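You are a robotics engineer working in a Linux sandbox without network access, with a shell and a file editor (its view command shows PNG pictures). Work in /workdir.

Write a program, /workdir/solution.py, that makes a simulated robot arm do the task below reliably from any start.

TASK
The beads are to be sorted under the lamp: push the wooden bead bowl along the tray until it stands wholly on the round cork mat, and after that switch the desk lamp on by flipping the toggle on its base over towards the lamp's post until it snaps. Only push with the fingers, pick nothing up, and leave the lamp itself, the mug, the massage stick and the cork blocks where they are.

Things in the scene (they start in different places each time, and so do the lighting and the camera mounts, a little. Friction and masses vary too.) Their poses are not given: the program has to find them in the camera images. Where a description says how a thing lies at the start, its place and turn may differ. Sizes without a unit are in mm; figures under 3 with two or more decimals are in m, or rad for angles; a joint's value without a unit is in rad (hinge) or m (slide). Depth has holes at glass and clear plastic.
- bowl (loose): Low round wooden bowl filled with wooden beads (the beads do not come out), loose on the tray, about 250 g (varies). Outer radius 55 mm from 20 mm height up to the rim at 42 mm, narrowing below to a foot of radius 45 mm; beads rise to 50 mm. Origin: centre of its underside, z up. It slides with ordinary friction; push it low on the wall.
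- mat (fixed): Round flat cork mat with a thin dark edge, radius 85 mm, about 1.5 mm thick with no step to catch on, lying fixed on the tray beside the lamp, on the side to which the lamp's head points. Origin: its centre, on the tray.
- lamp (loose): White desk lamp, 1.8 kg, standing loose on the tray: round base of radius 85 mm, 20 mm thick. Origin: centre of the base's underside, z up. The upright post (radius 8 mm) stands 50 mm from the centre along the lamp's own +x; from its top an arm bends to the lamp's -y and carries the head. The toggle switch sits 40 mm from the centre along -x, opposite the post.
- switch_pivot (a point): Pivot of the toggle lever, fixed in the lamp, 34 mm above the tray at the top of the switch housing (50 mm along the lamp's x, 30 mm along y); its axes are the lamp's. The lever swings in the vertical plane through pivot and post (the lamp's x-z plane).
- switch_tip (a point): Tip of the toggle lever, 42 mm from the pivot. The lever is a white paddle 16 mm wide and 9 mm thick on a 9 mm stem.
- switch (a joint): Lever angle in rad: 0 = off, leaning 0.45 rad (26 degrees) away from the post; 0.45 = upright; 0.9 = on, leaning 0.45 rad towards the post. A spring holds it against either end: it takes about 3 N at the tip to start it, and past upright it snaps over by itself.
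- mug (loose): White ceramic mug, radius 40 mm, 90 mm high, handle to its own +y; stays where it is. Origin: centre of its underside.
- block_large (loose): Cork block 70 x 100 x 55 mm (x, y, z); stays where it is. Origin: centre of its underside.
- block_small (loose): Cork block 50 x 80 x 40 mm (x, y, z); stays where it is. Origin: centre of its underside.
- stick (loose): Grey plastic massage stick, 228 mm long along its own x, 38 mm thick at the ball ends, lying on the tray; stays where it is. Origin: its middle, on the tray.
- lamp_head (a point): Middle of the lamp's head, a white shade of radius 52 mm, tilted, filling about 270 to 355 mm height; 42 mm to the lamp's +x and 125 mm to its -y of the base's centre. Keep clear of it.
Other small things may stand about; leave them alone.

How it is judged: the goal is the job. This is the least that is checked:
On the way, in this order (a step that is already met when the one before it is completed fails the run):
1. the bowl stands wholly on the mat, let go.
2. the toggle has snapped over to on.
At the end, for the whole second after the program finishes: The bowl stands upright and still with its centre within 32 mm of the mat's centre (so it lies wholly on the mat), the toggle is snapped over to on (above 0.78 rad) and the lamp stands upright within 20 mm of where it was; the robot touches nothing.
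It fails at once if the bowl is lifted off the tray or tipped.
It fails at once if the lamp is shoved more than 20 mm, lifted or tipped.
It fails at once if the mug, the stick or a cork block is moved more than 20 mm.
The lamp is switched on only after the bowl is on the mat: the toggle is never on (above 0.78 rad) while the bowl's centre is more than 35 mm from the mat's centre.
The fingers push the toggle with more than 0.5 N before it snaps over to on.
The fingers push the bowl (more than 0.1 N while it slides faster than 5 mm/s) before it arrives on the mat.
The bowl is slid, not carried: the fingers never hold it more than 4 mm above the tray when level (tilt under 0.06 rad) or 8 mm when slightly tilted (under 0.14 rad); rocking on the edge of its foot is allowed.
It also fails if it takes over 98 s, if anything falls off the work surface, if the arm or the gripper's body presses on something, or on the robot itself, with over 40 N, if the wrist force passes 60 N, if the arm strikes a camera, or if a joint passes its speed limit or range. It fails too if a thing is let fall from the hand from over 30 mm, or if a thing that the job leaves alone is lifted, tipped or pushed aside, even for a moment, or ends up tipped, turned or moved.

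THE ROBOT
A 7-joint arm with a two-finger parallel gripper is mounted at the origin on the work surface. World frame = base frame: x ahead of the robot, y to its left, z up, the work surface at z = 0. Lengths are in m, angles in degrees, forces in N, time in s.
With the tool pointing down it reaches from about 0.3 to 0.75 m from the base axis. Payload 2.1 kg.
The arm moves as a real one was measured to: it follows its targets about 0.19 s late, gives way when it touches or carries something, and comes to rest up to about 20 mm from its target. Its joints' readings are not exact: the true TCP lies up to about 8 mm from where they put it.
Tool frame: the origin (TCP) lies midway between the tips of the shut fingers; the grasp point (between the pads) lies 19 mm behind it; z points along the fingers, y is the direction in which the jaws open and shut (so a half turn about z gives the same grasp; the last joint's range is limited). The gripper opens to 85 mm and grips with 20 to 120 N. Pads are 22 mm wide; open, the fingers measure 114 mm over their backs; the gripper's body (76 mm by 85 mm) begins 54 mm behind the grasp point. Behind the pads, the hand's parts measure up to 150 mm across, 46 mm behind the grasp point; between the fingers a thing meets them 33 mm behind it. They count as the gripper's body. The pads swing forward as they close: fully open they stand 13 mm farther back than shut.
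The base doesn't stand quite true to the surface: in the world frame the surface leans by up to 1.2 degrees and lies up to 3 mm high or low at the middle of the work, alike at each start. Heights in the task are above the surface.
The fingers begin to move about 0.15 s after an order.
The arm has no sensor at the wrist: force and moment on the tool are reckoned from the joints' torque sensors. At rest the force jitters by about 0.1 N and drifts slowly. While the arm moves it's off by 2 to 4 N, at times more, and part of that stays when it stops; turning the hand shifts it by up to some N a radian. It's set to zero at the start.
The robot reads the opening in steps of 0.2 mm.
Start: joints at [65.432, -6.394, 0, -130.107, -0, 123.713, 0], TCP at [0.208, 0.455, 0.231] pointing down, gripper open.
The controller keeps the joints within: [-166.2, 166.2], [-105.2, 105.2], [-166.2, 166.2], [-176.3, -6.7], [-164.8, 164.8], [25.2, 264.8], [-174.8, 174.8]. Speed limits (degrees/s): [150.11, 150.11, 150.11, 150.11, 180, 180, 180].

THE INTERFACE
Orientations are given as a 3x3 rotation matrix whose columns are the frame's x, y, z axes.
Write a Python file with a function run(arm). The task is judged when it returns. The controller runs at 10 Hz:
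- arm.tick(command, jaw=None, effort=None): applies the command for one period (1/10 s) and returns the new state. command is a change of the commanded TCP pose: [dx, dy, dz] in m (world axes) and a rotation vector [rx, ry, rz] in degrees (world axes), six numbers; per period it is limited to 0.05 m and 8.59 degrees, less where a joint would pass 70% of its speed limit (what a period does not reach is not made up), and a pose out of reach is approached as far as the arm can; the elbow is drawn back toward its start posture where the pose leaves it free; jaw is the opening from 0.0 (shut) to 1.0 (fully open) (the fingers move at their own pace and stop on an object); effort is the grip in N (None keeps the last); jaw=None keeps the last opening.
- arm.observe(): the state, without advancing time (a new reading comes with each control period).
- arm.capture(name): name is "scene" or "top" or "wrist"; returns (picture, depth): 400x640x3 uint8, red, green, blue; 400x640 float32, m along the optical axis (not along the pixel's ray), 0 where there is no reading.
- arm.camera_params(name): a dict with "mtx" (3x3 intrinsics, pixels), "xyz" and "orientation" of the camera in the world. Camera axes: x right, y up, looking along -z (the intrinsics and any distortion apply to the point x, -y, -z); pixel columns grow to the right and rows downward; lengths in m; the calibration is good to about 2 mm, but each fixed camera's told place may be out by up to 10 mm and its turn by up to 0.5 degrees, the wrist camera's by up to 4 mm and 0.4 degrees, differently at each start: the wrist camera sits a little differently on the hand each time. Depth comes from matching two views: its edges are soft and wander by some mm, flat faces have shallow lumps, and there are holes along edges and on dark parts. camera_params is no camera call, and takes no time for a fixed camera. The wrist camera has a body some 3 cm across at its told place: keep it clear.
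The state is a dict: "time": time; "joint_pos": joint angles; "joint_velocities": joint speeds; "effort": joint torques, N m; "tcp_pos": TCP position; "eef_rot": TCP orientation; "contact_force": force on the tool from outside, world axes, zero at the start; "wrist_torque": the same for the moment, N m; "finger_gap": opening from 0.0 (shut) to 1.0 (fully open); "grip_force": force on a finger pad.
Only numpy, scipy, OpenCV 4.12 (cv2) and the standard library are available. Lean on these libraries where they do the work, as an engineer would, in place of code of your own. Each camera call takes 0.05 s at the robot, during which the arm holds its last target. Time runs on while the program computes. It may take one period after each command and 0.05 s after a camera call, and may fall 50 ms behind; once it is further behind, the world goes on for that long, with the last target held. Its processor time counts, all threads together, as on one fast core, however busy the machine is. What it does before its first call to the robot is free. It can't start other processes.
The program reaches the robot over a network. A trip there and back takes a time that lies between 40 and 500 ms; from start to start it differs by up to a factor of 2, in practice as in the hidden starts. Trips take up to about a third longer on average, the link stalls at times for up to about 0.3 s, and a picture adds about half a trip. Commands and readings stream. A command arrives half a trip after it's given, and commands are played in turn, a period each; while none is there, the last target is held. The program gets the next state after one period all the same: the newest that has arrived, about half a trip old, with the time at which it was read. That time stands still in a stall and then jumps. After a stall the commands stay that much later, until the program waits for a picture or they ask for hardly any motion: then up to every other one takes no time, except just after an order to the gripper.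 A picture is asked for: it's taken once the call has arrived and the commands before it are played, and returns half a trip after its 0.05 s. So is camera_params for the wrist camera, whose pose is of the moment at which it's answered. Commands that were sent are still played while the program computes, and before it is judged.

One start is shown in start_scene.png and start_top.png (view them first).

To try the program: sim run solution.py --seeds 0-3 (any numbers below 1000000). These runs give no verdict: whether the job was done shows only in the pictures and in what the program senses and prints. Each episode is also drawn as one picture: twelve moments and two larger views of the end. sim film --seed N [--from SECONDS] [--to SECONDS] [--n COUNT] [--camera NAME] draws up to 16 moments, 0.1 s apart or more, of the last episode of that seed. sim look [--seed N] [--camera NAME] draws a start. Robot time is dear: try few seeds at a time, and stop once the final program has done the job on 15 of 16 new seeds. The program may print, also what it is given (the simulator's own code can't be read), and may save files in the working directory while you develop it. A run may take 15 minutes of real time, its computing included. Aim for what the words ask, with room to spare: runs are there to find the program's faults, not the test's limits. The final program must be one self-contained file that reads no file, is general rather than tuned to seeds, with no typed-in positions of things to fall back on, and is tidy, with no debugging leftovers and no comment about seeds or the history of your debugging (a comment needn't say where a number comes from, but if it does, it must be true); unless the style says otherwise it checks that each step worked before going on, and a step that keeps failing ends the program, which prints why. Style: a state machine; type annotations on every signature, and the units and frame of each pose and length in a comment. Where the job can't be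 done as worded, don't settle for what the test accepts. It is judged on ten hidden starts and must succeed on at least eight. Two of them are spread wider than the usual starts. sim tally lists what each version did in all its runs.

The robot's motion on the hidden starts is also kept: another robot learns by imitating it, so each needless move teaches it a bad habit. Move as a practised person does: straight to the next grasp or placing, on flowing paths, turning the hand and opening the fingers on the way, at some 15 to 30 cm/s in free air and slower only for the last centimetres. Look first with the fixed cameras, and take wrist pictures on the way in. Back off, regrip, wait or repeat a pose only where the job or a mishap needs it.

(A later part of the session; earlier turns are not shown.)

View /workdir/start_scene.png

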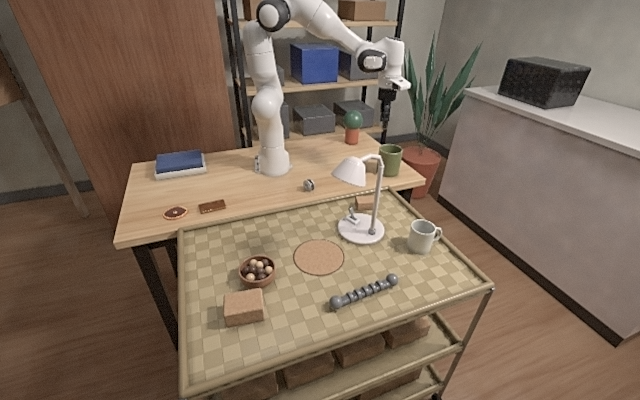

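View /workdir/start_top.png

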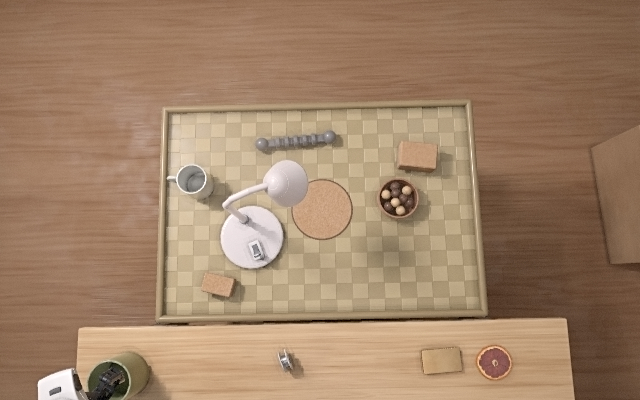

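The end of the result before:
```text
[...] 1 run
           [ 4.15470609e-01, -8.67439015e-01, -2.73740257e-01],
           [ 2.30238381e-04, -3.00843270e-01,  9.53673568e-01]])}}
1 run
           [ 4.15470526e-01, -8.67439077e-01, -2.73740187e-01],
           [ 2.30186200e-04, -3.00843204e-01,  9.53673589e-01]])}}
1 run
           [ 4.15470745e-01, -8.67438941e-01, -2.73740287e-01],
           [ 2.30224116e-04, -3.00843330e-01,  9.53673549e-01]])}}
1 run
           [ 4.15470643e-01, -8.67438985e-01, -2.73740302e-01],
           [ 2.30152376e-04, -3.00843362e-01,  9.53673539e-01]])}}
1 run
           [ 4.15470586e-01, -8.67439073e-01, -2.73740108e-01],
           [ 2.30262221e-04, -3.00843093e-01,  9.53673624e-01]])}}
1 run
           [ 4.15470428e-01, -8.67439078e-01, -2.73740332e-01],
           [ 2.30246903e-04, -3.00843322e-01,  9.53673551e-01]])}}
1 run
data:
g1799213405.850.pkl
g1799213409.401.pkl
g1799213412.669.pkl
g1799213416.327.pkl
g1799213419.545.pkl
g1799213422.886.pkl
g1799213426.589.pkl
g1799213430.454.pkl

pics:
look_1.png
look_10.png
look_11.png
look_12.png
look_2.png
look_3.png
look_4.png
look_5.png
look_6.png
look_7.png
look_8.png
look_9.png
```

```bash
cd /workdir; cat > ut.py <<'E'
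import numpy as np, cv2, pickle, glob
def cloud(dep,p):
    K=p['mtx'];v,u=np.mgrid[:400,:640]
    c=np.stack([(u-K[0,2])/K[0,0]*dep,-(v-K[1,2])/K[1,1]*dep,-dep],-1)
    return c@p['orientation'].T+p['xyz']
def hcol(z,lo,hi,dep):
    im=cv2.applyColorMap(np.clip((z-lo)/(hi-lo)*255,0,255).astype('u1'),cv2.COLORMAP_TURBO); im[dep==0]=0; return im
E
python3 -c "
from ut import *
d=pickle.load(open(sorted(glob.glob('data/*'))[0],'rb'))
rows=[]
for n,(x,y) in (('top',(150,90)),('scene',(170,130))):
    im,dep,p=d[n];P=cloud(dep,p)
    rows.append(cv2.resize(np.hstack([im[y:y+240,x:x+340,::-1],hcol(P[...,2],-.02,.08,dep)[y:y+240,x:x+340]]),None,fx=2.8,fy=2.8,interpolation=cv2.INTER_NEAREST))
im,dep,p=d['wrist'];P=cloud(dep,p)
rows.append(cv2.resize(np.hstack([im[...,::-1],hcol(P[...,2],-.02,.3,dep)]),(rows[0].shape[1],595)))
cv2.imwrite('m.png',np.vstack(rows))
s=d['s'];print(s['eef_rot'].T@(p['xyz']-s['tcp_pos']),s['eef_rot'].T@p['orientation'])
im,dep,p=d['top'];P=cloud(dep,p)
for u,v in((165,108),(467,104),(482,315),(160,317),(320,280),(200,290),(450,290),(320,125),(265,222),(340,200),(415,222)):print(P[v,u])
"
```

View /workdir/m.png

```text
[-0.07853808 -0.00763948 -0.14383157] [[-3.18444125e-04 -9.52526667e-01 -3.04455000e-01]
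 [-9.99999924e-01  2.35441438e-04  3.09339157e-04]
 [-2.22972474e-04  3.04455076e-01 -9.52526670e-01]]
[0.92626693 0.44358409 0.00512825]
[0.41132203 0.03163798 1.34200521]
[0.41132203 0.03163798 1.34200521]
[0.34541207 0.43431827 0.011996  ]
[ 0.43328403  0.01154651 -0.00446926]
[0.41313133 0.33337482 0.00055719]
[ 0.3999115  -0.33648771 -0.00125919]
[ 0.87082607  0.00183864 -0.00603266]
[0.59084559 0.15746592 0.0177912 ]
[ 0.65112001 -0.04877665 -0.00285641]
[ 0.57999766 -0.24430328  0.04026877]
```

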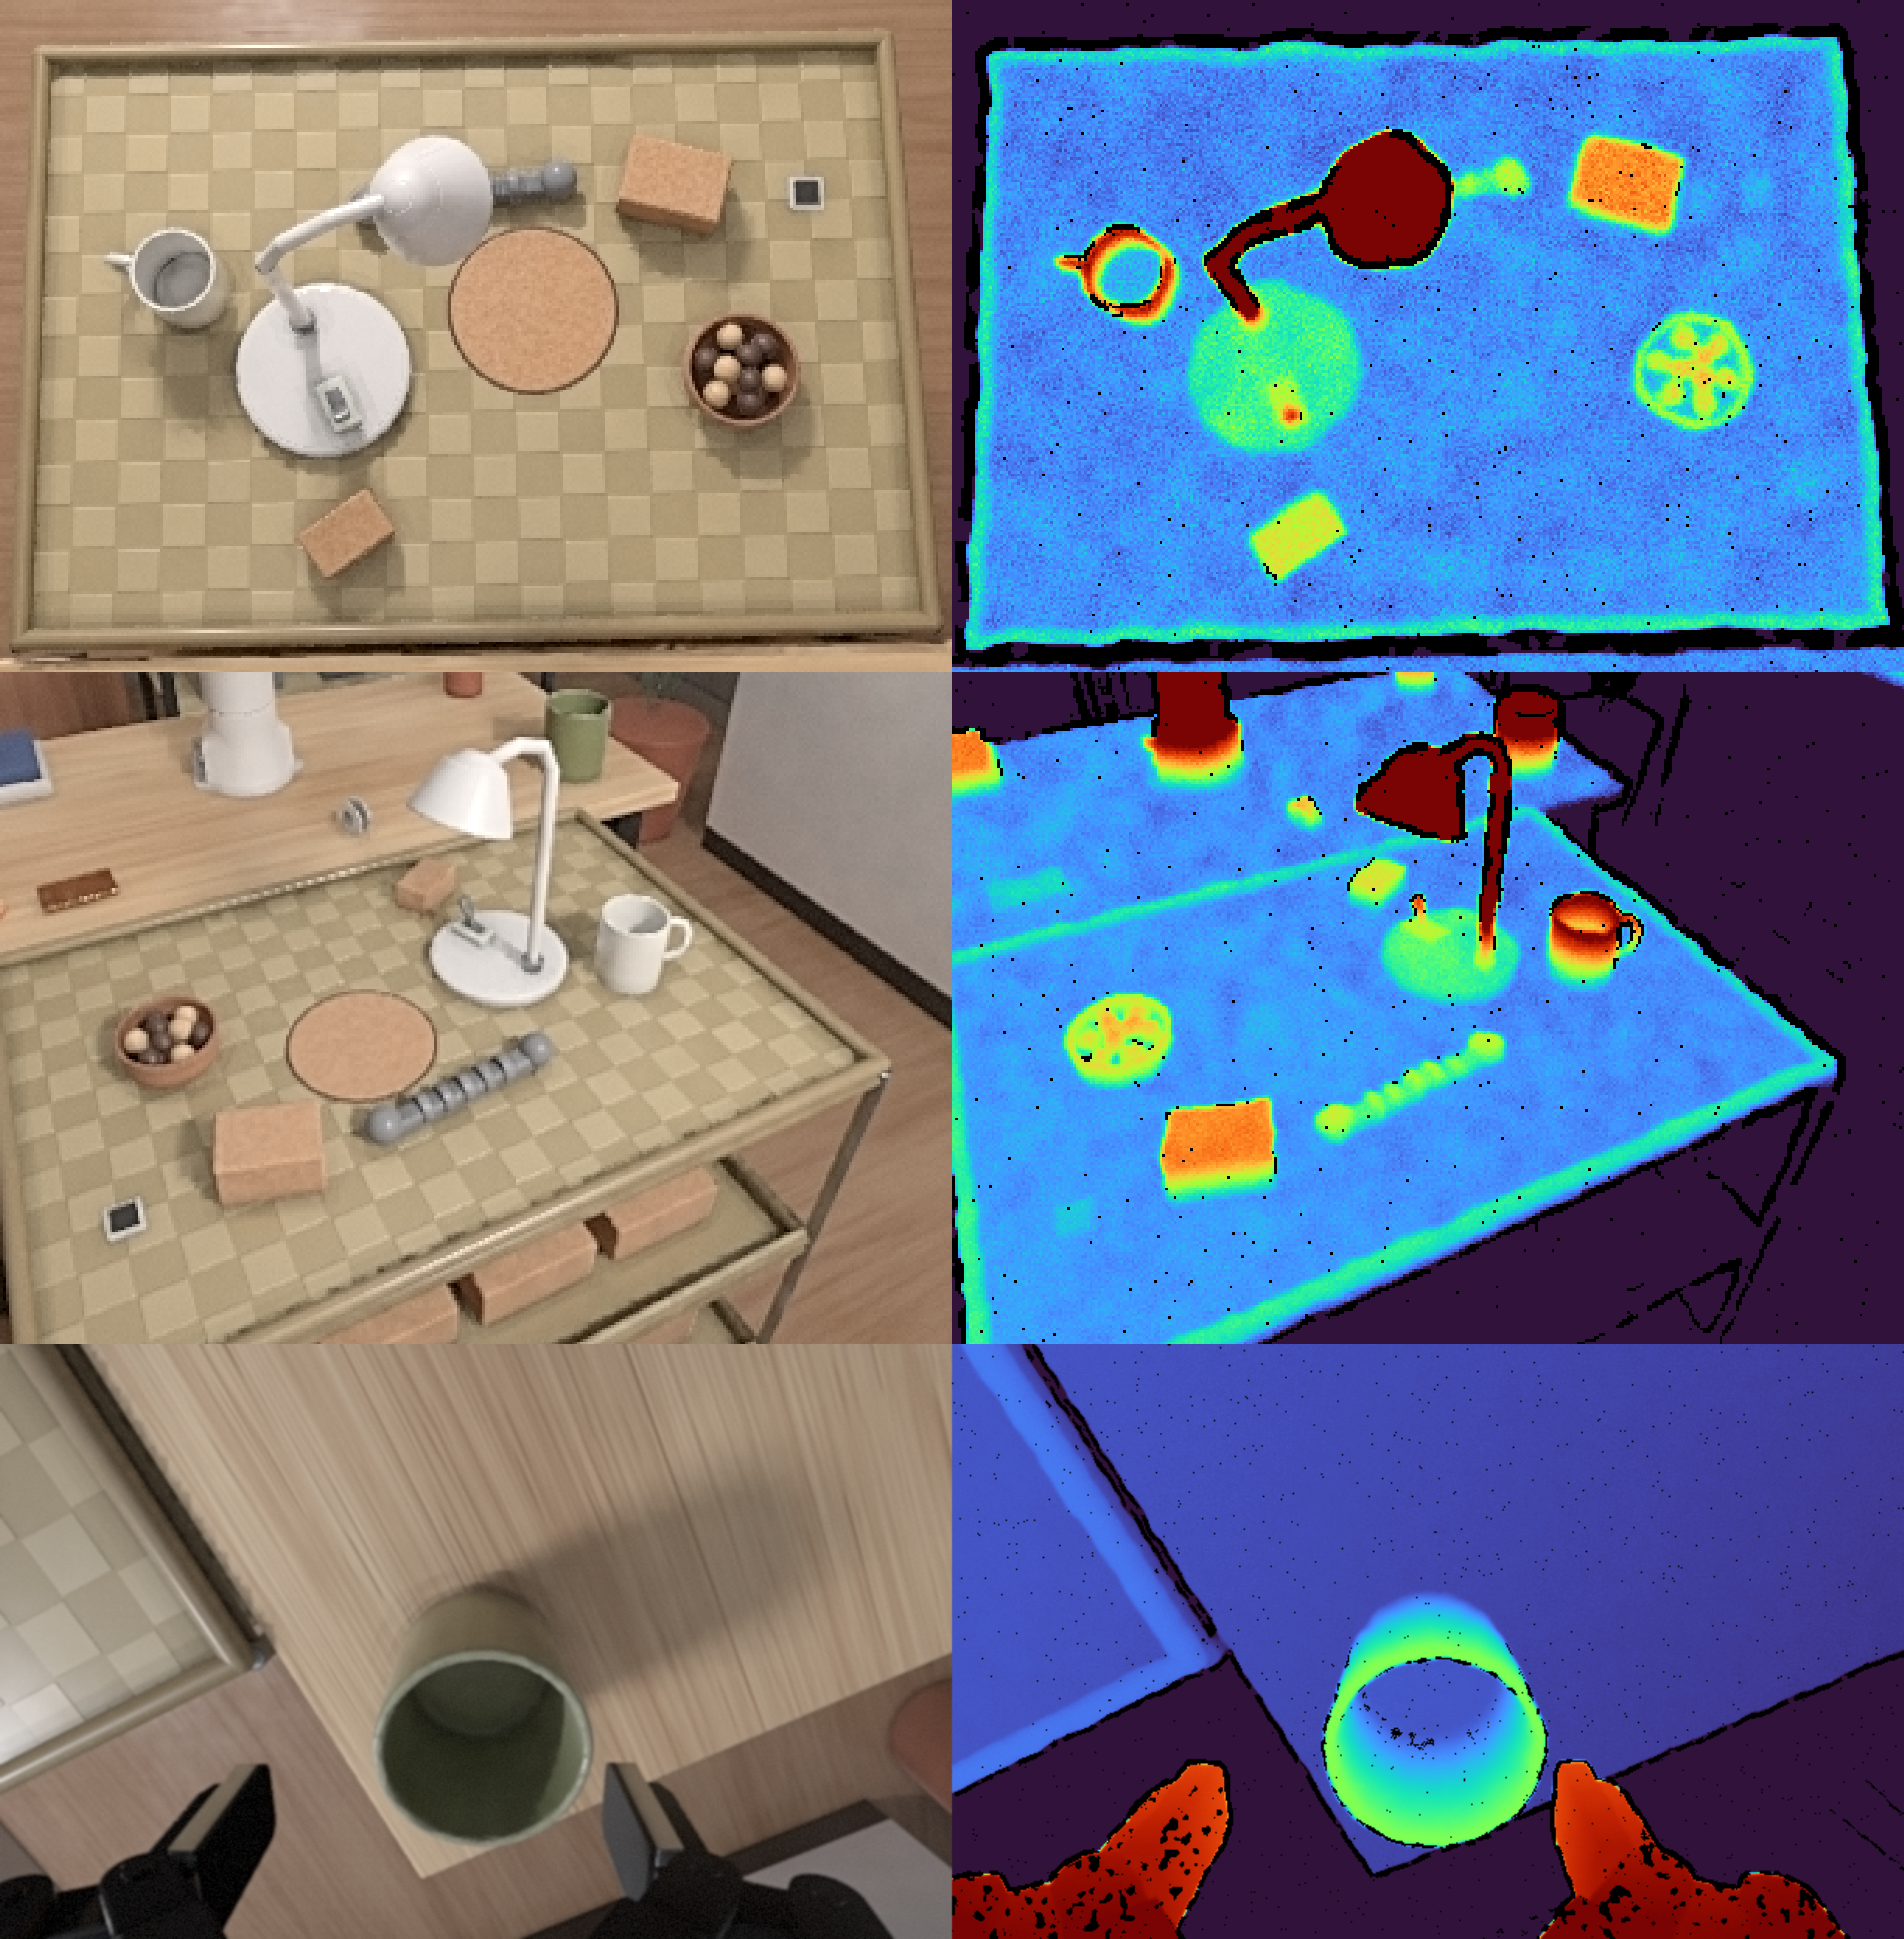

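```bash
cd /workdir; cat >> ut.py <<'E'
DH=[(0,.333,0),(0,0,-90),(0,.316,90),(.0825,0,90),(-.0825,.384,-90),(0,0,90),(.088,0,90)]
def fk(q):
    T=np.eye(4);out=[]
    for (a,d,al),t in zip(DH,np.radians(q)):
        al=np.radians(al);ca,sa,c,s=np.cos(al),np.sin(al),np.cos(t),np.sin(t)
        T=T@np.array([[c,-s,0,a],[s*ca,c*ca,-sa,-d*sa],[s*sa,c*sa,ca,d*ca],[0,0,0,1]]);out.append(T)
    return out
E
python3 -c "
from ut import *
np.set_printoptions(precision=4,suppress=True)
ws=[]
for f in sorted(glob.glob('data/g*')):
  d=pickle.load(open(f,'rb'));s=d['s']
  T=fk(s['joint_pos'])[-1]
  print(T[:3,:3].T@(s['tcp_pos']-T[:3,3]),(T[:3,:3].T@s['eef_rot'])[0])
  for n in ('top','scene'):
    im,dep,p=d[n];P=cloud(dep,p)[dep>0]
    m=(P[:,0]>.38)&(P[:,0]<.88)&(abs(P[:,1])<.4)&(abs(P[:,2])<.03);Q=P[m]
    for t in (.02,.008,.005):
      c=np.linalg.lstsq(np.c_[Q[:,:2]-[.6,0],np.ones(len(Q))],Q[:,2],rcond=None)[0];Q=Q[abs(np.c_[Q[:,:2]-[.6,0],np.ones(len(Q))]@c-Q[:,2])<t]
    h=P[:,2]-np.c_[P[:,:2]-[.6,0],np.ones(len(P))]@c
    r=(P[:,0]>.45)&(P[:,0]<.8)&(P[:,1]<-.41)&(h>.008)&(h<.05)
    print(n,c,'rim',np.percentile(h[r],[50,90]),np.percentile(P[r,1],[5,95]),'top',np.sort(h[(P[:,0]>.4)&(abs(P[:,1])<.44)&(P[:,0]<.9)])[-20])
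  im,dep,p=d['wrist'];P=(cloud(dep,p)-s['tcp_pos'])@s['eef_rot']
  for sg in (1,-1):
    m=(dep>0)&(P[...,2]<0.02)&(P[...,2]>-.04)&(P[...,1]*sg>0)&(abs(P[...,0])<.03);Q=P[m]
    print('  finger',np.percentile(Q,[2,50,98],axis=0).T.ravel()*1000)
  ws.append(np.hstack([im[220:,130:500,::-1],hcol(P[...,2],-.07,0.01,dep)[220:,130:500]]))
cv2.imwrite('m.png',np.vstack([np.hstack(ws[i:i+2]) for i in (0,2,4,6)]))
"
```

View /workdir/m.png

```text
[-0.     -0.      0.2804] [ 1. -0. -0.]
top [-0.0031 -0.0003 -0.0016] rim [0.0138 0.0184] [-0.418  -0.4105] top 0.3504500447869425
scene [ 0.0002 -0.0037 -0.0007] rim [0.0156 0.0183] [-0.4356 -0.421 ] top 0.34853694543744107
  finger [-10.094   -4.1575  20.034   43.8508  44.8098  68.1993 -39.6778 -30.1932
  -7.1897]
  finger [-10.4172  -5.9087  18.2742 -61.9584 -41.9304 -40.4217 -39.7112 -30.8324
  -7.385 ]
[-0.     -0.      0.2804] [ 1. -0.  0.]
top [-0.0031 -0.0083 -0.0008] rim [0.0137 0.0186] [-0.4292 -0.4162] top 0.3498645022767636
scene [-0.0064 -0.0071  0.0133] rim [0.0152 0.0181] [-0.4359 -0.4211] top 0.3465406452440675
  finger [-12.3304  -6.2946  15.4964  41.201   42.1029  68.6859 -39.5586 -28.879
  -4.553 ]
  finger [-12.7968  -8.2092  17.432  -78.5639 -44.9263 -43.3345 -39.5362 -28.4001
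  -1.9516]
[ 0.     -0.      0.2804] [ 1. -0.  0.]
top [-0.0014 -0.0064 -0.0021] rim [0.013  0.0177] [-0.4329 -0.42  ] top 0.35101315112255704
scene [-0.005  -0.0101  0.0034] rim [0.0162 0.019 ] [-0.4397 -0.4254] top 0.3483408960698226
  finger [-14.8364  -8.9804  14.6527  40.3534  41.238   67.7594 -39.697  -30.0592
  -0.8772]
  finger [-14.3972  -9.6033  13.7461 -67.2703 -45.031  -44.0571 -39.6425 -29.5538
  -2.4102]
[ 0.     -0.      0.2804] [ 1. -0.  0.]
top [ 0.     -0.0142  0.0022] rim [0.0138 0.0193] [-0.4376 -0.423 ] top 0.35296269732424124
scene [ 0.0011 -0.0063  0.0056] rim [0.0158 0.0187] [-0.4352 -0.4207] top 0.34765181485993396
  finger [-11.592   -5.3792  18.3476  40.2014  41.0292  71.1046 -39.7348 -31.1441
  -4.8937]
  finger [-12.0146  -6.9246  16.3076 -69.7863 -45.957  -44.5514 -39.6677 -30.8846
  -7.5659]
[-0.     -0.      0.2804] [ 1.  0. -0.]
top [ 0.0038 -0.0079  0.0003] rim [0.0142 0.0186] [-0.436 -0.421] top 0.3511438807371438
scene [-0.0068 -0.0055  0.0068] rim [0.0146 0.0172] [-0.4304 -0.4158] top 0.34559189373136073
  finger [-11.674   -4.9932  15.3795  42.4765  43.2645  67.789  -39.6701 -30.2619
  -9.9484]
  finger [-12.0376  -7.3538  16.7763 -71.624  -43.3611 -41.998  -39.544  -30.5396
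  -5.2157]
[ 0.     -0.      0.2804] [ 1. -0.  0.]
top [ 0.0008 -0.01    0.0049] rim [0.0135 0.018 ] [-0.4284 -0.4155] top 0.3512712117329637
scene [ 0.0009 -0.0009  0.0058] rim [0.0153 0.0181] [-0.4311 -0.4169] top 0.3489304436913179
  finger [-11.9214  -6.0262  16.8404  39.5551  40.5745  62.1802 -39.6465 -30.6958
  -3.8544]
  finger [-11.9152  -7.0974  17.2391 -69.1485 -45.7281 -44.6868 -39.6069 -30.4268
   0.6924]
[-0.     -0.      0.2804] [ 1. -0.  0.]
top [-0.0015 -0.0011 -0.0006] rim [0.014  0.0191] [-0.4313 -0.4177] top 0.35231914875913733
scene [ 0.0032 -0.0045  0.0088] rim [0.0156 0.0182] [-0.4258 -0.4113] top 0.3470907166907087
  finger [ -9.2381  -2.9541  18.0808  43.8907  44.7189  68.1684 -39.611  -29.336
  -4.7227]
  finger [ -9.4174  -4.9545  23.0273 -67.6087 -42.0945 -40.6232 -39.5116 -29.5732
  -7.1488]
[ 0.     -0.      0.2804] [ 1. -0.  0.]
top [-0.0052 -0.0089 -0.0001] rim [0.0142 0.019 ] [-0.4316 -0.4184] top 0.35345586678155033
scene [-0.0051 -0.0092  0.0018] rim [0.0154 0.0185] [-0.4424 -0.4276] top 0.34954031307539357
  finger [ -8.8212  -3.0908  18.3133  40.34    41.2823  76.9396 -39.7072 -29.3182
  -2.7613]
  finger [ -8.6498  -4.0293  19.121  -71.0076 -45.3119 -44.1493 -39.7087 -30.007
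  -0.3008]
```

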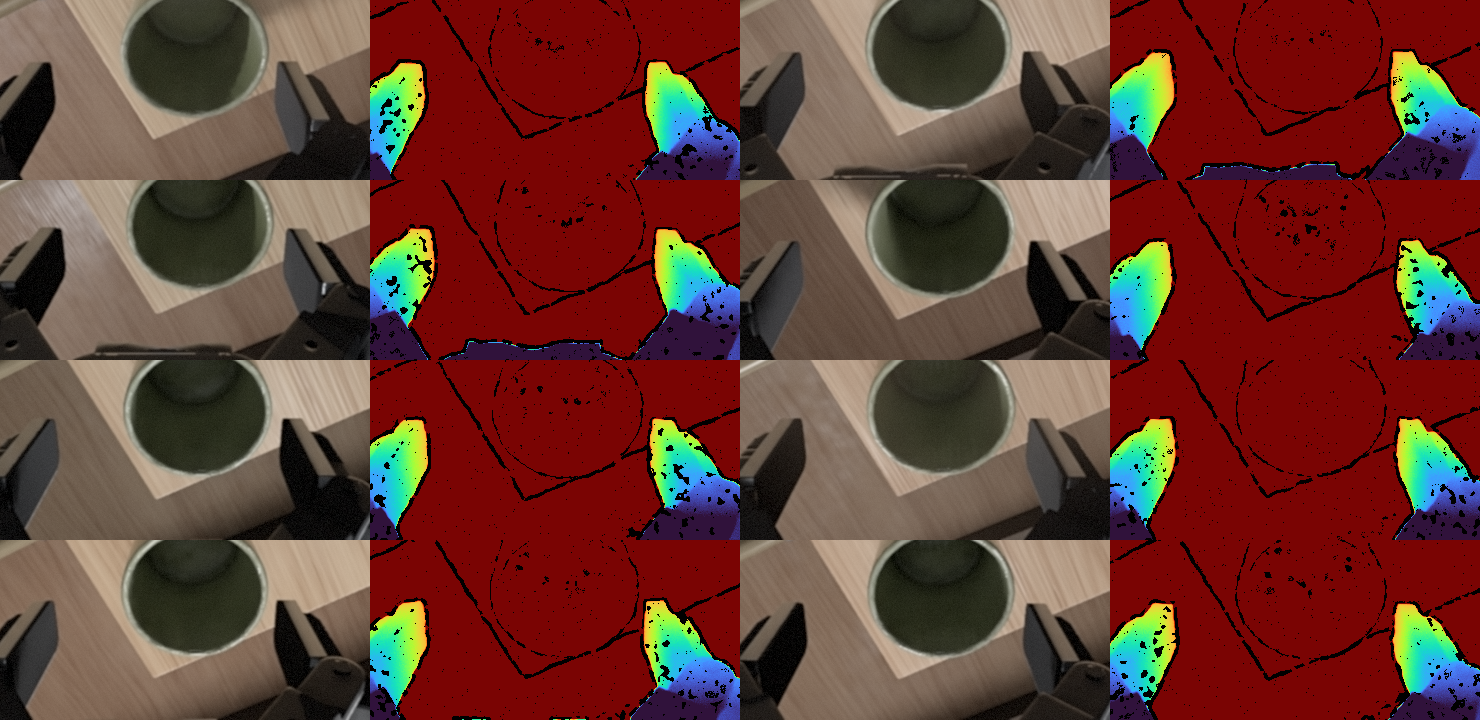

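```bash
cd /workdir; cat > dyn.py <<'E'
import numpy as np, pickle
from scipy.spatial.transform import Rotation as Ro
def ori(yaw,tilt): return Ro.from_euler('ZY',[yaw,-tilt],degrees=True)*Ro.from_euler('x',180,degrees=True)
def run(arm):
    s=arm.observe(); p=s['tcp_pos'].copy(); R=Ro.from_matrix(s['eef_rot']); log=[]; pics=[]
    cur=np.array([*p,65.4,0.])
    def go(t,T,jaw=None,hold=0,pic=()):
        nonlocal p,R,cur
        t=np.array(t,float);n=int(T*10)
        for i in range(1,n+1+hold):
            u=min(i/n,1);u=u*u*(3-2*u);w=cur+(t-cur)*u;Rn=ori(*w[3:])
            s=arm.tick([*(w[:3]-p),*(Rn*R.inv()).as_rotvec(degrees=True)],jaw=jaw);p=w[:3];R=Rn
            log.append((p.copy(),R.as_matrix(),s))
            if i in pic:
                c=arm.capture('wrist');pics.append((len(log),c,arm.observe()))
        cur=t
    go([.33,.05,.2,60,0],2.2,.6)
    go([.47,-.42,.10,80,0],2.6,hold=12,pic=(18,26,38))
    go([.48,-.39,.09,80,0],.8,hold=8)
    go([.54,-.05,.09,80,15],3.5,hold=10,pic=(45,))
    go([.38,.05,.14,30,18],1.5)
    go([.42,.3,.13,0,20],1.6,hold=10,pic=(26,))
    go([.45,.3,.11,0,20],1.0,jaw=0,hold=10)
    go([.46,.3,.11,0,20],.5,hold=8)
    go([.45,.3,.11,0,20],.5,hold=8,pic=(13,))
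    pickle.dump((log,pics,arm.camera_params('wrist'),arm.observe()),open('data/dyn.pkl','wb'))
E
sim run dyn.py --seeds 5; python3 -c "
from ut import *
from scipy.spatial.transform import Rotation as Ro
np.set_printoptions(precision=1,suppress=True,linewidth=200)
log,pics,cp,s=pickle.load(open('data/dyn.pkl','rb'))
for i,(p,R,s) in enumerate(log):
  if i%2==0:print(i,round(s['time'],3),p*1000,(s['tcp_pos']-p)*1000,Ro.from_matrix(s['eef_rot']@R.T).as_rotvec(degrees=True),s['contact_force'],round(s['finger_gap'],2))
for k,c,s in pics:print(k,log[k-1][2]['time'],s['time'],log[min(k,len(log)-1)][2]['time'])
"
```

```text
seed 5: ran (24.78 s)
  peaks (forces smoothed over 0.04 s; joint_speed as a share of its limit): {'wrist_N': 1.78, 'joint_speed': 0.53}
seed 5 drawn, picture: /workdir/pics/film_9_5.png
1 run
0 0.0 [208.6 452.2 229.2] [-0.7  2.4  0.2] [-0.2  0.1  0.1] [0. 0. 0.] 1.0
2 0.192 [214.  434.1 227.9] [-6.2 20.5  1.5] [-0.2  0.1  0.3] [ 0.1 -0.1  0.1] 1.0
4 0.392 [223.9 401.4 225.5] [-16.   53.    3.6] [-0.2  0.1  0.7] [0.1 0.2 0.4] 0.82
6 0.592 [237.1 357.8 222.3] [-24.9  86.5   2.2] [-0.8  0.4  0.6] [-1.1  1.1 -1.4] 0.6
8 0.783 [252.4 306.9 218.6] [-28.4 109.2   2.1] [-1.3  0.9  0.5] [ 1.  -1.2  0.8] 0.6
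10 0.992 [268.9 252.3 214.7] [-27.6 117.7   4.8] [-1.6  1.1  0.5] [1.6 0.8 1.2] 0.6
12 1.192 [285.4 197.8 210.7] [-26.8 119.6   6.8] [-1.6  1.1  0.5] [0.8 0.4 0.5] 0.6
14 1.383 [300.8 146.8 207. ] [-25.1 116.4   7.3] [-1.4  1.1  0.4] [-0.1 -0.7 -0.3] 0.6
16 1.592 [313.9 103.2 203.9] [-21.5 103.5   6.6] [-0.9  0.9  0.3] [ 1.6 -0.2  2.7] 0.6
18 1.792 [323.8  70.5 201.5] [-16.6  84.6   5.4] [-0.4  0.7  0.1] [-0.1 -1.   0.8] 0.6
20 1.992 [329.3  52.4 200.2] [-10.3  57.6   3.8] [-0.   0.5 -0.2] [ 2.4 -1.9 -0.8] 0.6
22 2.192 [330.6  48.  199.6] [-3.6 28.2  2.4] [ 0.1  0.6 -0.8] [ 0.4 -0.5 -0.1] 0.6
24 2.392 [335.2  32.7 196.3] [-4.4 24.4  5.1] [ 0.2  0.6 -1.7] [ 1.2 -2.5  0.8] 0.6
26 2.583 [343.5   4.5 190.3] [-11.8  45.   10.9] [ 0.2  0.6 -2.7] [ 0.3 -1.   0.7] 0.6
28 2.792 [355.  -33.9 182.2] [-22.1  70.6  18.1] [ 0.2  0.8 -3.6] [ 0.5 -0.2  1.3] 0.6
30 2.983 [368.7 -80.  172.3] [-30.8  93.5  23.5] [ 0.4  0.6 -4.4] [ 2.4 -0.3  0.5] 0.6
32 3.183 [ 384.  -131.2  161.4] [-38.2 109.3  24.2] [ 1.   0.4 -5. ] [ 0.3 -2.1  0.1] 0.6
34 3.392 [ 400. -185.  150.] [-41.5 117.8  26.5] [ 1.5  0.  -5.4] [ 1.7 -2.4 -0.1] 0.6
36 3.592 [ 416.  -238.8  138.6] [-43.3 120.1  28.7] [ 1.2 -0.3 -5.3] [-0.1 -1.2  0.3] 0.6
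38 3.792 [ 431.3 -290.   127.7] [-43.8 120.3  29.5] [ 1.7 -0.4 -5.3] [ 2.9 -2.2  0.7] 0.6
40 4.442 [ 445.  -336.1  117.8] [-16.9  25.6   8.3] [ 0.3  0.1 -2. ] [ 0.8 -1.4  0.7] 0.6
42 4.633 [ 456.5 -374.5  109.7] [-24.9  61.2   9.6] [-0.2  0.9 -3.2] [ 2.  -2.4  0.9] 0.6
44 4.842 [ 464.8 -402.7  103.7] [-24.3  77.2  17. ] [-0.1 -0.2 -3.3] [0.5 1.1 0.3] 0.6
46 5.042 [ 469.4 -418.   100.4] [-21.3  51.9  16.6] [-0.5 -0.6 -2.6] [ 1.2  0.5 -0.6] 0.6
48 5.617 [ 470. -420.  100.] [-3.7  0.9 -4.1] [-0.6  0.1 -1. ] [ 1.7 -3.7 -1.4] 0.6
50 5.825 [ 470. -420.  100.] [-2.3  0.7 -3.3] [-0.5  0.1 -0.9] [ 1.3 -3.4 -0.1] 0.6
52 6.033 [ 470. -420.  100.] [-0.6  1.9 -4. ] [-0.3 -0.1 -0.8] [ 1.5 -0.6  0.2] 0.6
54 6.233 [ 470. -420.  100.] [-0.3  1.8 -5.7] [ 0.  -0.1 -0.4] [ 1.2 -1.7 -0. ] 0.6
56 6.433 [ 470. -420.  100.] [-0.5  0.9 -7.1] [ 0.2 -0.1  0.1] [0.3 0.6 0.1] 0.6
58 6.633 [ 470. -420.  100.] [-0.3  0.4 -8.1] [ 0.3 -0.   0.6] [ 1.5 -1.1 -0.3] 0.6
60 7.217 [ 470.4 -418.7   99.6] [-0.2 -1.7 -9.3] [0.5 0.1 0.7] [ 0.7 -2.2 -0.5] 0.6
62 7.408 [ 473.2 -410.5   96.8] [ -2.9 -10.   -6.2] [0.5 0.1 0.7] [ 0.4 -2.4 -1. ] 0.6
64 7.617 [ 476.8 -399.5   93.2] [ -5.5 -19.4  -3. ] [0.5 0.1 0.7] [-0.1 -2.4 -1.3] 0.6
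66 7.817 [ 479.6 -391.3   90.4] [ -4.3 -22.   -1.6] [0.6 0.2 0.7] [-0.6 -1.1 -2.1] 0.6
68 8.017 [ 480. -390.   90.] [  1.1 -13.5  -3.6] [0.9 0.5 0.7] [ 1.5 -0.9  0.4] 0.6
70 8.208 [ 480. -390.   90.] [ 3.8 -3.8 -6.9] [1.2 0.9 0.8] [-0.1 -1.2  0.4] 0.6
72 8.408 [ 480. -390.   90.] [ 3.9 -0.8 -7.7] [1.3 1.  0.8] [ 1.8 -1.2 -0. ] 0.6
74 8.608 [ 480. -390.   90.] [ 2.9 -1.9 -7.1] [1.4 1.  0.7] [ 1.8 -1.1  0.4] 0.6
76 8.817 [ 480.1 -389.2   90. ] [ 2.6 -2.8 -6.9] [1.4 0.9 0.7] [ 1.2 -1.1  1.1] 0.6
78 9.017 [ 481.2 -382.9   90. ] [ 1.6 -8.7 -7. ] [1.1 1.  0.7] [ 1.1 -1.5  0.5] 0.6
80 9.2 [ 483.3 -371.2   90. ] [ -0.3 -19.9  -7.1] [0.7 1.1 0.7] [ 2.3 -1.   1.3] 0.6
82 9.417 [ 486.2 -354.6   90. ] [ -1.9 -31.3  -7.3] [0.2 1.2 0.7] [ 0.9 -1.7  1. ] 0.6
84 9.608 [ 489.9 -334.1   90. ] [ -2.9 -41.4  -7.6] [-0.2  1.2  0.7] [ 1.  -1.2  2.3] 0.6
86 9.817 [ 494.1 -310.4   90. ] [ -3.8 -49.   -7.7] [-0.6  1.4  0.8] [ 0.4  0.1 -0.3] 0.6
88 10.017 [ 498.7 -284.1   90. ] [ -5.5 -56.3  -7.6] [-1.   1.5  0.9] [ 2.3 -3.6  0.1] 0.6
90 10.217 [ 503.6 -256.2   90. ] [ -7.3 -62.6  -7.4] [-1.4  1.8  1.1] [ 1.8 -1.7  0. ] 0.6
92 10.417 [ 508.7 -227.3   90. ] [ -7.7 -65.4  -7.3] [-1.7  1.9  1.3] [-0.  -0.5 -0.2] 0.6
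94 10.6 [ 513.8 -198.2   90. ] [ -8.  -68.4  -7.2] [-1.9  1.9  1.3] [ 0.4 -2.5 -0.2] 0.6
96 10.808 [ 518.9 -169.7   90. ] [ -7.6 -66.3  -7.1] [-1.8  1.8  1.4] [ 1.  -0.8  0.6] 0.6
98 11.008 [ 523.7 -142.5   90. ] [ -7.2 -63.8  -6.9] [-1.7  1.8  1.4] [ 0.8 -2.7 -0.3] 0.6
100 11.208 [ 528.1 -117.4   90. ] [ -6.7 -59.7  -6.7] [-1.6  1.7  1.4] [ 1.9 -3.4  1. ] 0.6
102 11.408 [532.  -95.2  90. ] [ -5.9 -54.1  -6.6] [-1.3  1.7  1.4] [ 1.4 -1.  -0.3] 0.6
104 11.608 [535.3 -76.5  90. ] [ -4.9 -46.9  -6.4] [-1.1  1.6  1.5] [ 1.5 -1.1  1.5] 0.6
106 11.817 [537.8 -62.3  90. ] [ -3.5 -37.4  -6.3] [-0.7  1.5  1.5] [-0.9 -1.8  0.6] 0.6
108 12.017 [539.4 -53.2  90. ] [ -1.9 -27.4  -6.3] [-0.3  1.4  1.5] [ 1.2 -1.8  0.9] 0.6
110 12.217 [540. -50.  90.] [ -0.  -15.9  -6.3] [0.2 1.3 1.5] [ 2.6 -0.3  0.6] 0.6
112 12.417 [540. -50.  90.] [ 1.5 -6.4 -6.3] [0.6 1.3 1.5] [ 0.8 -2.6  0.4] 0.6
114 12.617 [540. -50.  90.] [ 2.2 -2.4 -6.3] [0.8 1.2 1.5] [-0.4 -3.3  1.5] 0.6
116 12.8 [540. -50.  90.] [ 2.3 -1.9 -6.3] [0.8 1.2 1.5] [-0.8 -3.3  1.8] 0.6
118 13.017 [540. -50.  90.] [ 2.4 -1.6 -6.3] [0.9 1.2 1.4] [-0.4 -3.3  1.2] 0.6
120 13.208 [540. -50.  90.] [ 2.5 -0.8 -6.2] [0.9 1.2 1.4] [-0.1 -3.5  0.4] 0.6
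122 13.817 [532.2 -45.1  92.4] [10.4 -5.3 -8.7] [0.8 1.2 3.8] [ 0.4 -3.9 -0.5] 0.6
124 14.008 [511.9 -32.5  98.8] [ 30.6 -17.8 -15. ] [ 0.5  1.2 10.1] [ 0.9 -3.7  0.6] 0.6
126 14.217 [483.7 -14.8 107.6] [ 55.2 -31.6 -23.5] [ 0.4  1.3 16.6] [ 2.4 -2.3  1. ] 0.6
128 14.417 [452.    5.  117.5] [ 73.  -39.3 -29.8] [ 0.5  1.5 20.7] [ 1.8 -3.1  0.1] 0.6
130 14.617 [421.5  24.1 127. ] [ 79.3 -40.3 -30.7] [ 0.5  1.8 21.9] [ 2.  -1.4  1.1] 0.6
132 14.8 [396.6  39.6 134.8] [ 76.  -36.  -28.1] [ 0.7  2.  20.9] [ 0.7 -1.5  1. ] 0.6
134 15.017 [382.   48.7 139.4] [ 55.3 -21.5 -20.8] [ 0.8  2.1 15.3] [ 1.1 -0.1  0.8] 0.6
136 15.2 [380.4  52.8 139.9] [ 29.9  -9.5 -12.6] [0.8 2.1 9. ] [-1.5 -1.3  1. ] 0.6
138 15.417 [383.7  73.1 139.1] [  4.7 -20.   -4.1] [0.5 1.8 6. ] [ 1.3 -1.1 -0.1] 0.6
140 15.617 [389.3 108.  137.7] [ -7.7 -54.    0.9] [0.3 1.6 8.3] [ 0.8 -1.  -0.3] 0.6
142 15.8 [396.3 151.7 135.9] [-13.4 -89.2   3.5] [ 0.2  1.6 11.5] [ 1.8 -1.3 -0.5] 0.6
144 16.017 [403.7 198.3 134.1] [ -19.7 -105.4    4.9] [-0.5  1.5 13. ] [ 0.4 -2.6 -0.5] 0.6
146 16.217 [410.7 242.  132.3] [ -24.2 -104.4    6. ] [-0.6  1.1 13.3] [ 1.9 -0.5  0.7] 0.6
148 16.408 [416.3 276.9 130.9] [-25.1 -94.9   5.7] [-1.1  0.9 12.3] [ 0.1 -1.6  0.5] 0.6
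150 16.617 [419.6 297.2 130.1] [-21.4 -70.2   3.1] [-1.6  0.6  9. ] [ 0.4 -0.9 -0. ] 0.6
152 16.817 [420. 300. 130.] [-13.9 -34.7   0.7] [-1.4 -0.3  4.9] [-1.5 -1.3  2.4] 0.6
154 17.008 [420. 300. 130.] [-7.  -9.  -0.1] [-0.6 -1.1  2.2] [ 0.5 -0.5  1. ] 0.6
156 17.208 [420. 300. 130.] [-2.3 -1.2  1.1] [-0.4 -1.4  1.1] [ 1.9  0.6 -0.2] 0.6
158 17.4 [420. 300. 130.] [-0.9 -1.6  1.2] [-0.4 -1.4  0.8] [ 1.4 -0.3 -0.4] 0.6
160 17.617 [420. 300. 130.] [-1.9 -0.9  0.2] [-0.3 -1.2  0.9] [ 0.8 -0.1 -1.4] 0.6
162 18.258 [420.8 300.  129.4] [-2.9 -0.2  0.1] [-0.3 -1.1  0.9] [ 1.2 -2.  -1.5] 0.6
164 18.442 [426.5 300.  125.7] [-8.7  0.   3.7] [-0.2 -1.   0.9] [ 1.1 -1.3 -1. ] 0.6
166 18.65 [435. 300. 120.] [-16.1  -0.8   9.4] [-0.4 -1.2  0.9] [-0.3 -1.6  0.2] 0.4
168 18.858 [443.5 300.  114.3] [-20.   -3.   10.5] [-0.8 -0.9  0.7] [ 2.  -1.6  0.6] 0.03
170 19.058 [449.2 300.  110.6] [-19.   -3.7   7.4] [-1.  -0.3  0.2] [ 0.1 -1.6  1.5] 0.0
172 19.25 [450. 300. 110.] [-14.   -2.5   3.2] [-0.6  0.3 -0.4] [ 0.1 -0.2  1.8] 0.0
174 19.458 [450. 300. 110.] [-9.2 -1.7  0.8] [-0.   0.9 -0.5] [ 3.2 -3.   0.8] 0.0
176 19.658 [450. 300. 110.] [-7.5 -2.1 -0.1] [-0.   1.  -0.6] [ 3.9 -2.4  2.2] 0.0
178 19.858 [450. 300. 110.] [-6.2 -3.  -0.7] [-0.1  1.  -0.7] [ 2.8 -1.9  1.9] 0.0
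180 20.05 [450. 300. 110.] [-5.6 -3.3 -1. ] [-0.1  1.  -0.7] [ 2.4 -2.5  1.4] 0.0
182 20.258 [451. 300. 110.] [-7.1 -2.5 -1.5] [-0.   1.  -0.7] [ 2.1 -2.1  1.8] 0.0
184 20.458 [456.5 300.  110. ] [-12.9  -1.8  -1.9] [ 0.   1.1 -0.6] [ 1.9 -2.3  1. ] 0.0
186 20.658 [460. 300. 110.] [-15.5  -1.6  -1.9] [ 0.   1.  -0.6] [ 1.8 -2.4  1.3] 0.0
188 20.858 [460. 300. 110.] [-12.2  -0.8  -0.4] [ 0.1  0.8 -0.5] [ 1.  -2.2  1.6] 0.0
190 21.058 [460. 300. 110.] [-7.8 -0.9  0.3] [ 0.2  0.6 -0.5] [ 2.5 -2.5  0.9] 0.0
192 21.258 [460. 300. 110.] [-6.4 -1.3  0.2] [ 0.1  0.5 -0.5] [ 3.4 -2.8  1.9] 0.0
194 21.458 [460. 300. 110.] [-5.7 -1.8 -0.1] [ 0.1  0.5 -0.6] [ 3.7 -1.7  1.8] 0.0
196 21.658 [456.5 300.  110. ] [-1.5 -2.2 -0.2] [ 0.1  0.5 -0.6] [ 3.6 -2.5  1.5] 0.0
198 21.858 [451. 300. 110.] [ 4.4 -2.6 -0.3] [ 0.2  0.5 -0.6] [ 3.5 -1.6  0.7] 0.0
200 22.058 [450. 300. 110.] [ 3.8 -0.1 -0.4] [ 0.2  0.5 -0.5] [ 3.3 -2.8  0.5] 0.0
202 22.25 [450. 300. 110.] [1.3 3.8 1.4] [ 0.2  0.2 -0.1] [ 2.3  0.4 -0.4] 0.0
204 22.45 [450. 300. 110.] [-0.7  4.5  1.5] [0.2 0.2 0.1] [ 2.6 -1.2  1.3] 0.0
206 22.658 [450. 300. 110.] [-0.6  3.8  1.4] [ 0.2  0.2 -0. ] [ 1.8 -0.8  1. ] 0.0
40 3.8833 4.3417 4.4417
48 5.125 5.5333 5.6167
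60 6.7333 7.1167 7.2167
121 13.2083 13.6167 13.7167
162 17.7083 18.15 18.2583
208 22.75 23.15 22.75
```

```bash
cd /workdir; python3 -c "
from ut import *
log,pics,cp,s=pickle.load(open('data/dyn.pkl','rb'))
mp=s['eef_rot'].T@(cp['xyz']-s['tcp_pos']);mR=s['eef_rot'].T@cp['orientation'];print(mp)
r=[]
for k,(im,dep),s in pics[2:]:
  p=dict(mtx=cp['mtx'],xyz=s['tcp_pos']+s['eef_rot']@mp,orientation=s['eef_rot']@mR)
  r.append(np.hstack([im[...,::-1],hcol(cloud(dep,p)[...,2],-.02,.1,dep)]))
cv2.imwrite('m.png',np.vstack(r))"
```

View /workdir/m.png

View /workdir/pics/film_9_5.png

```text
[-0.07853068 -0.00763148 -0.14381509]
```

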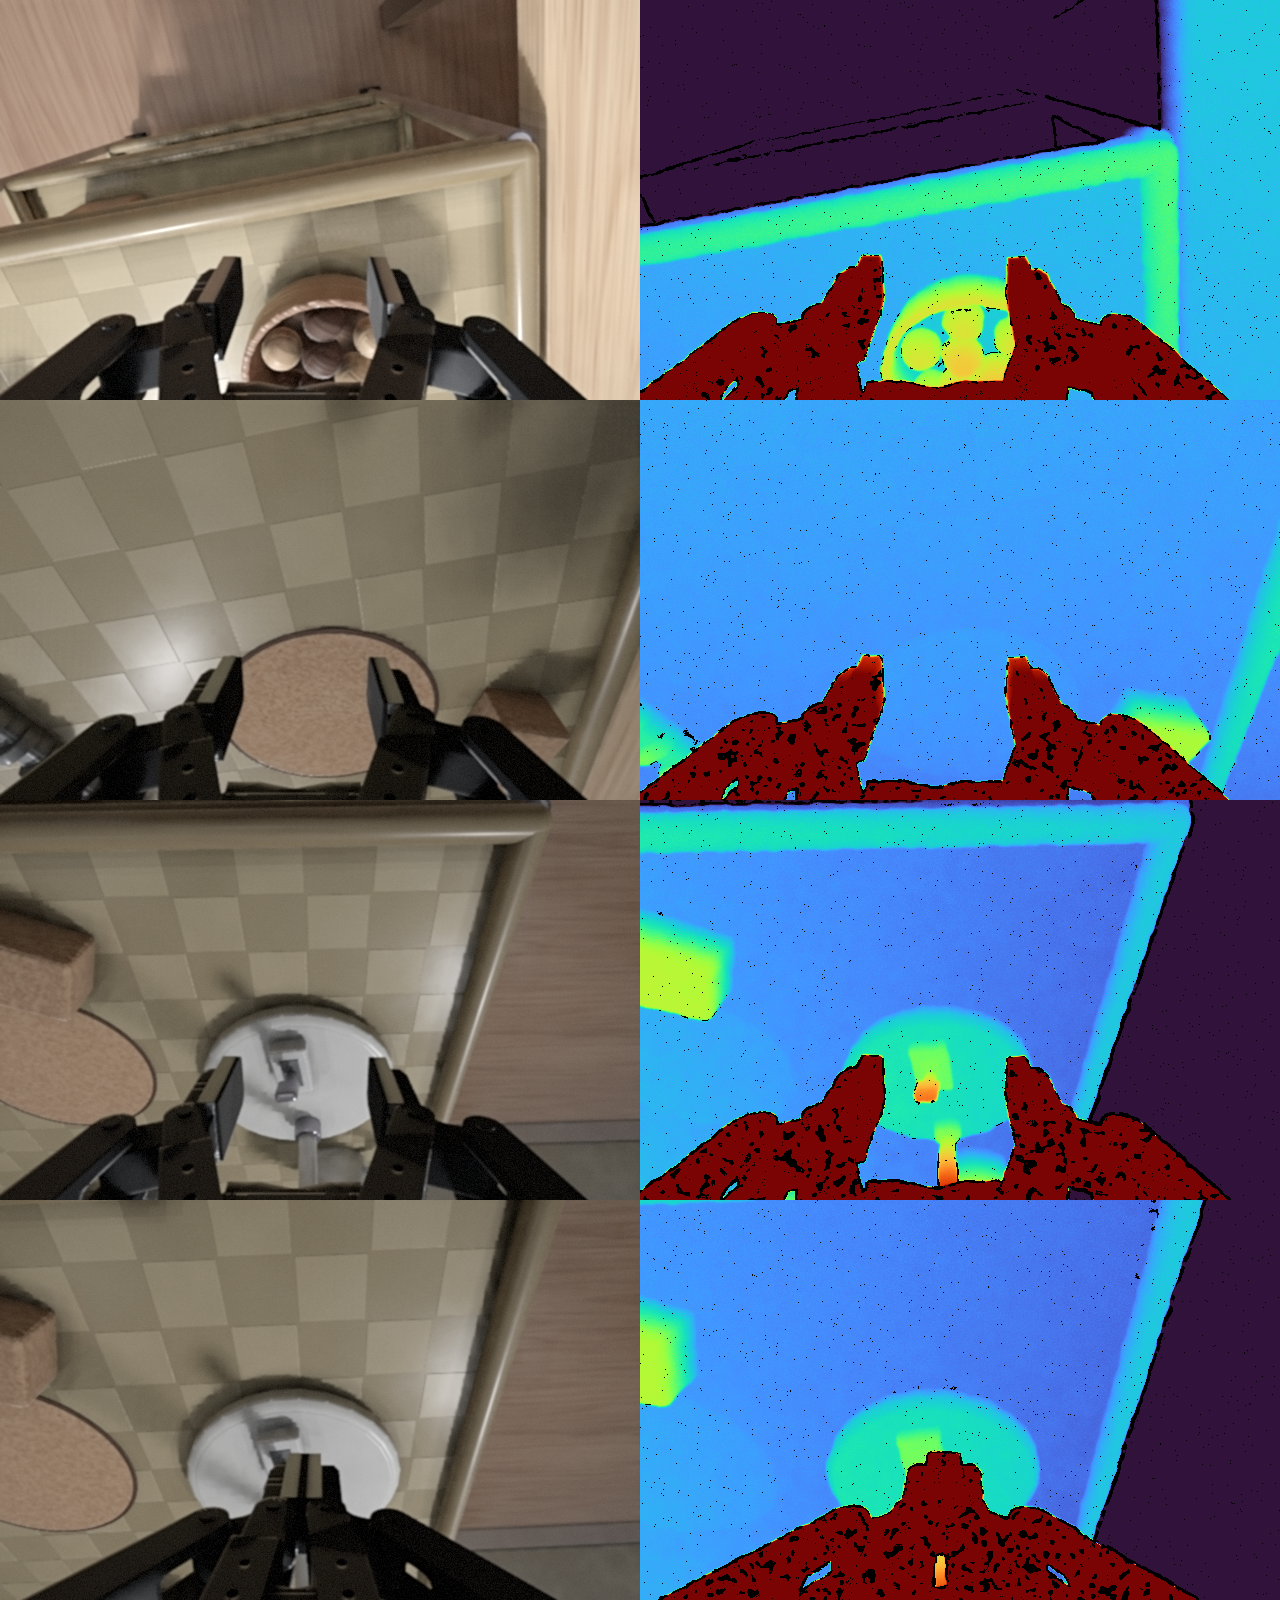

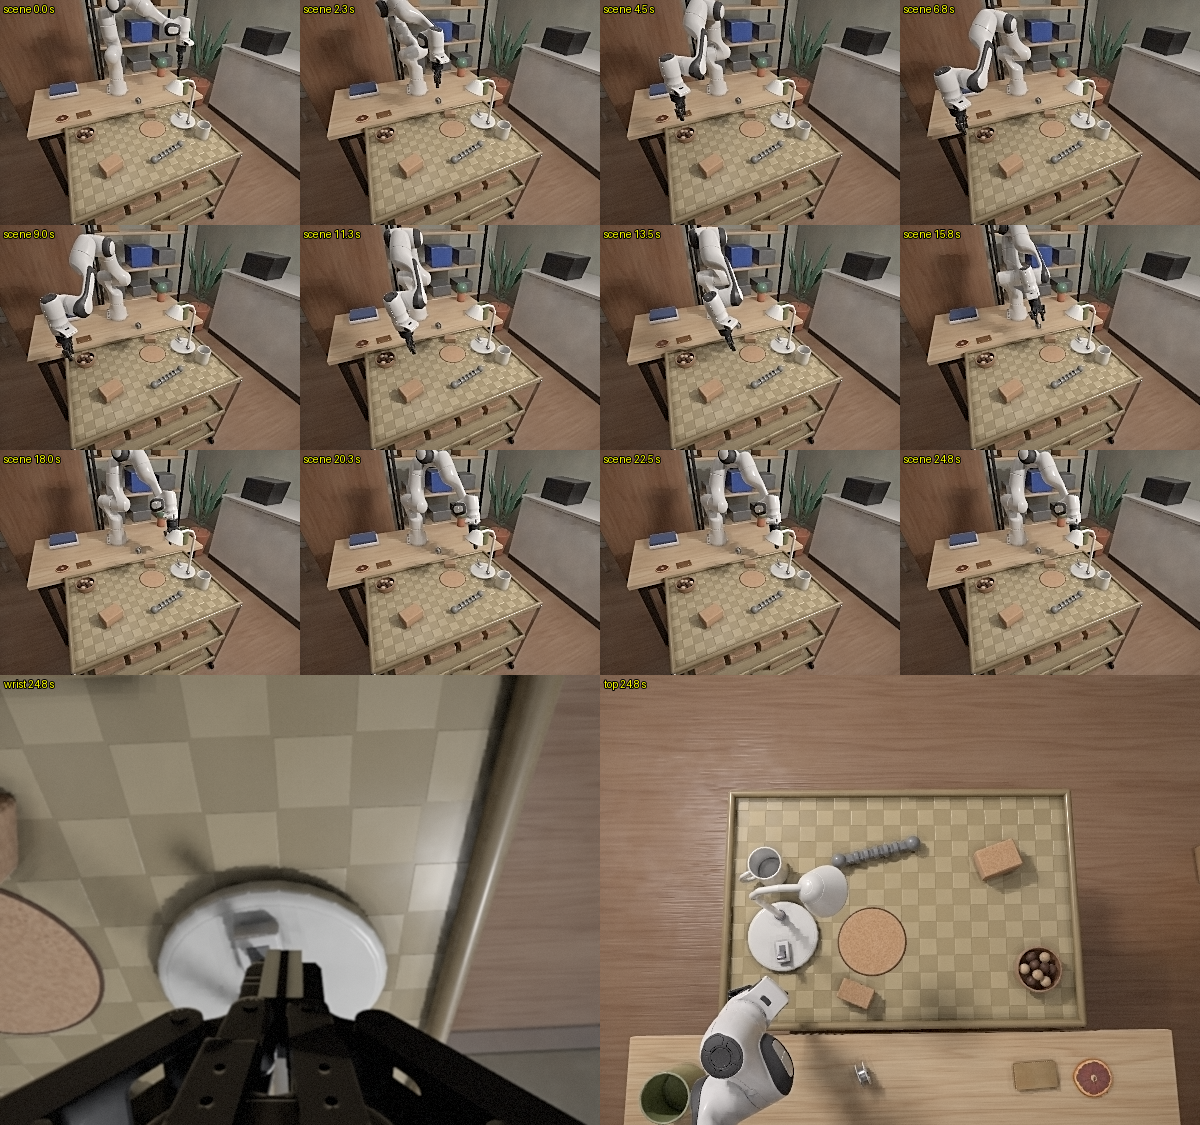

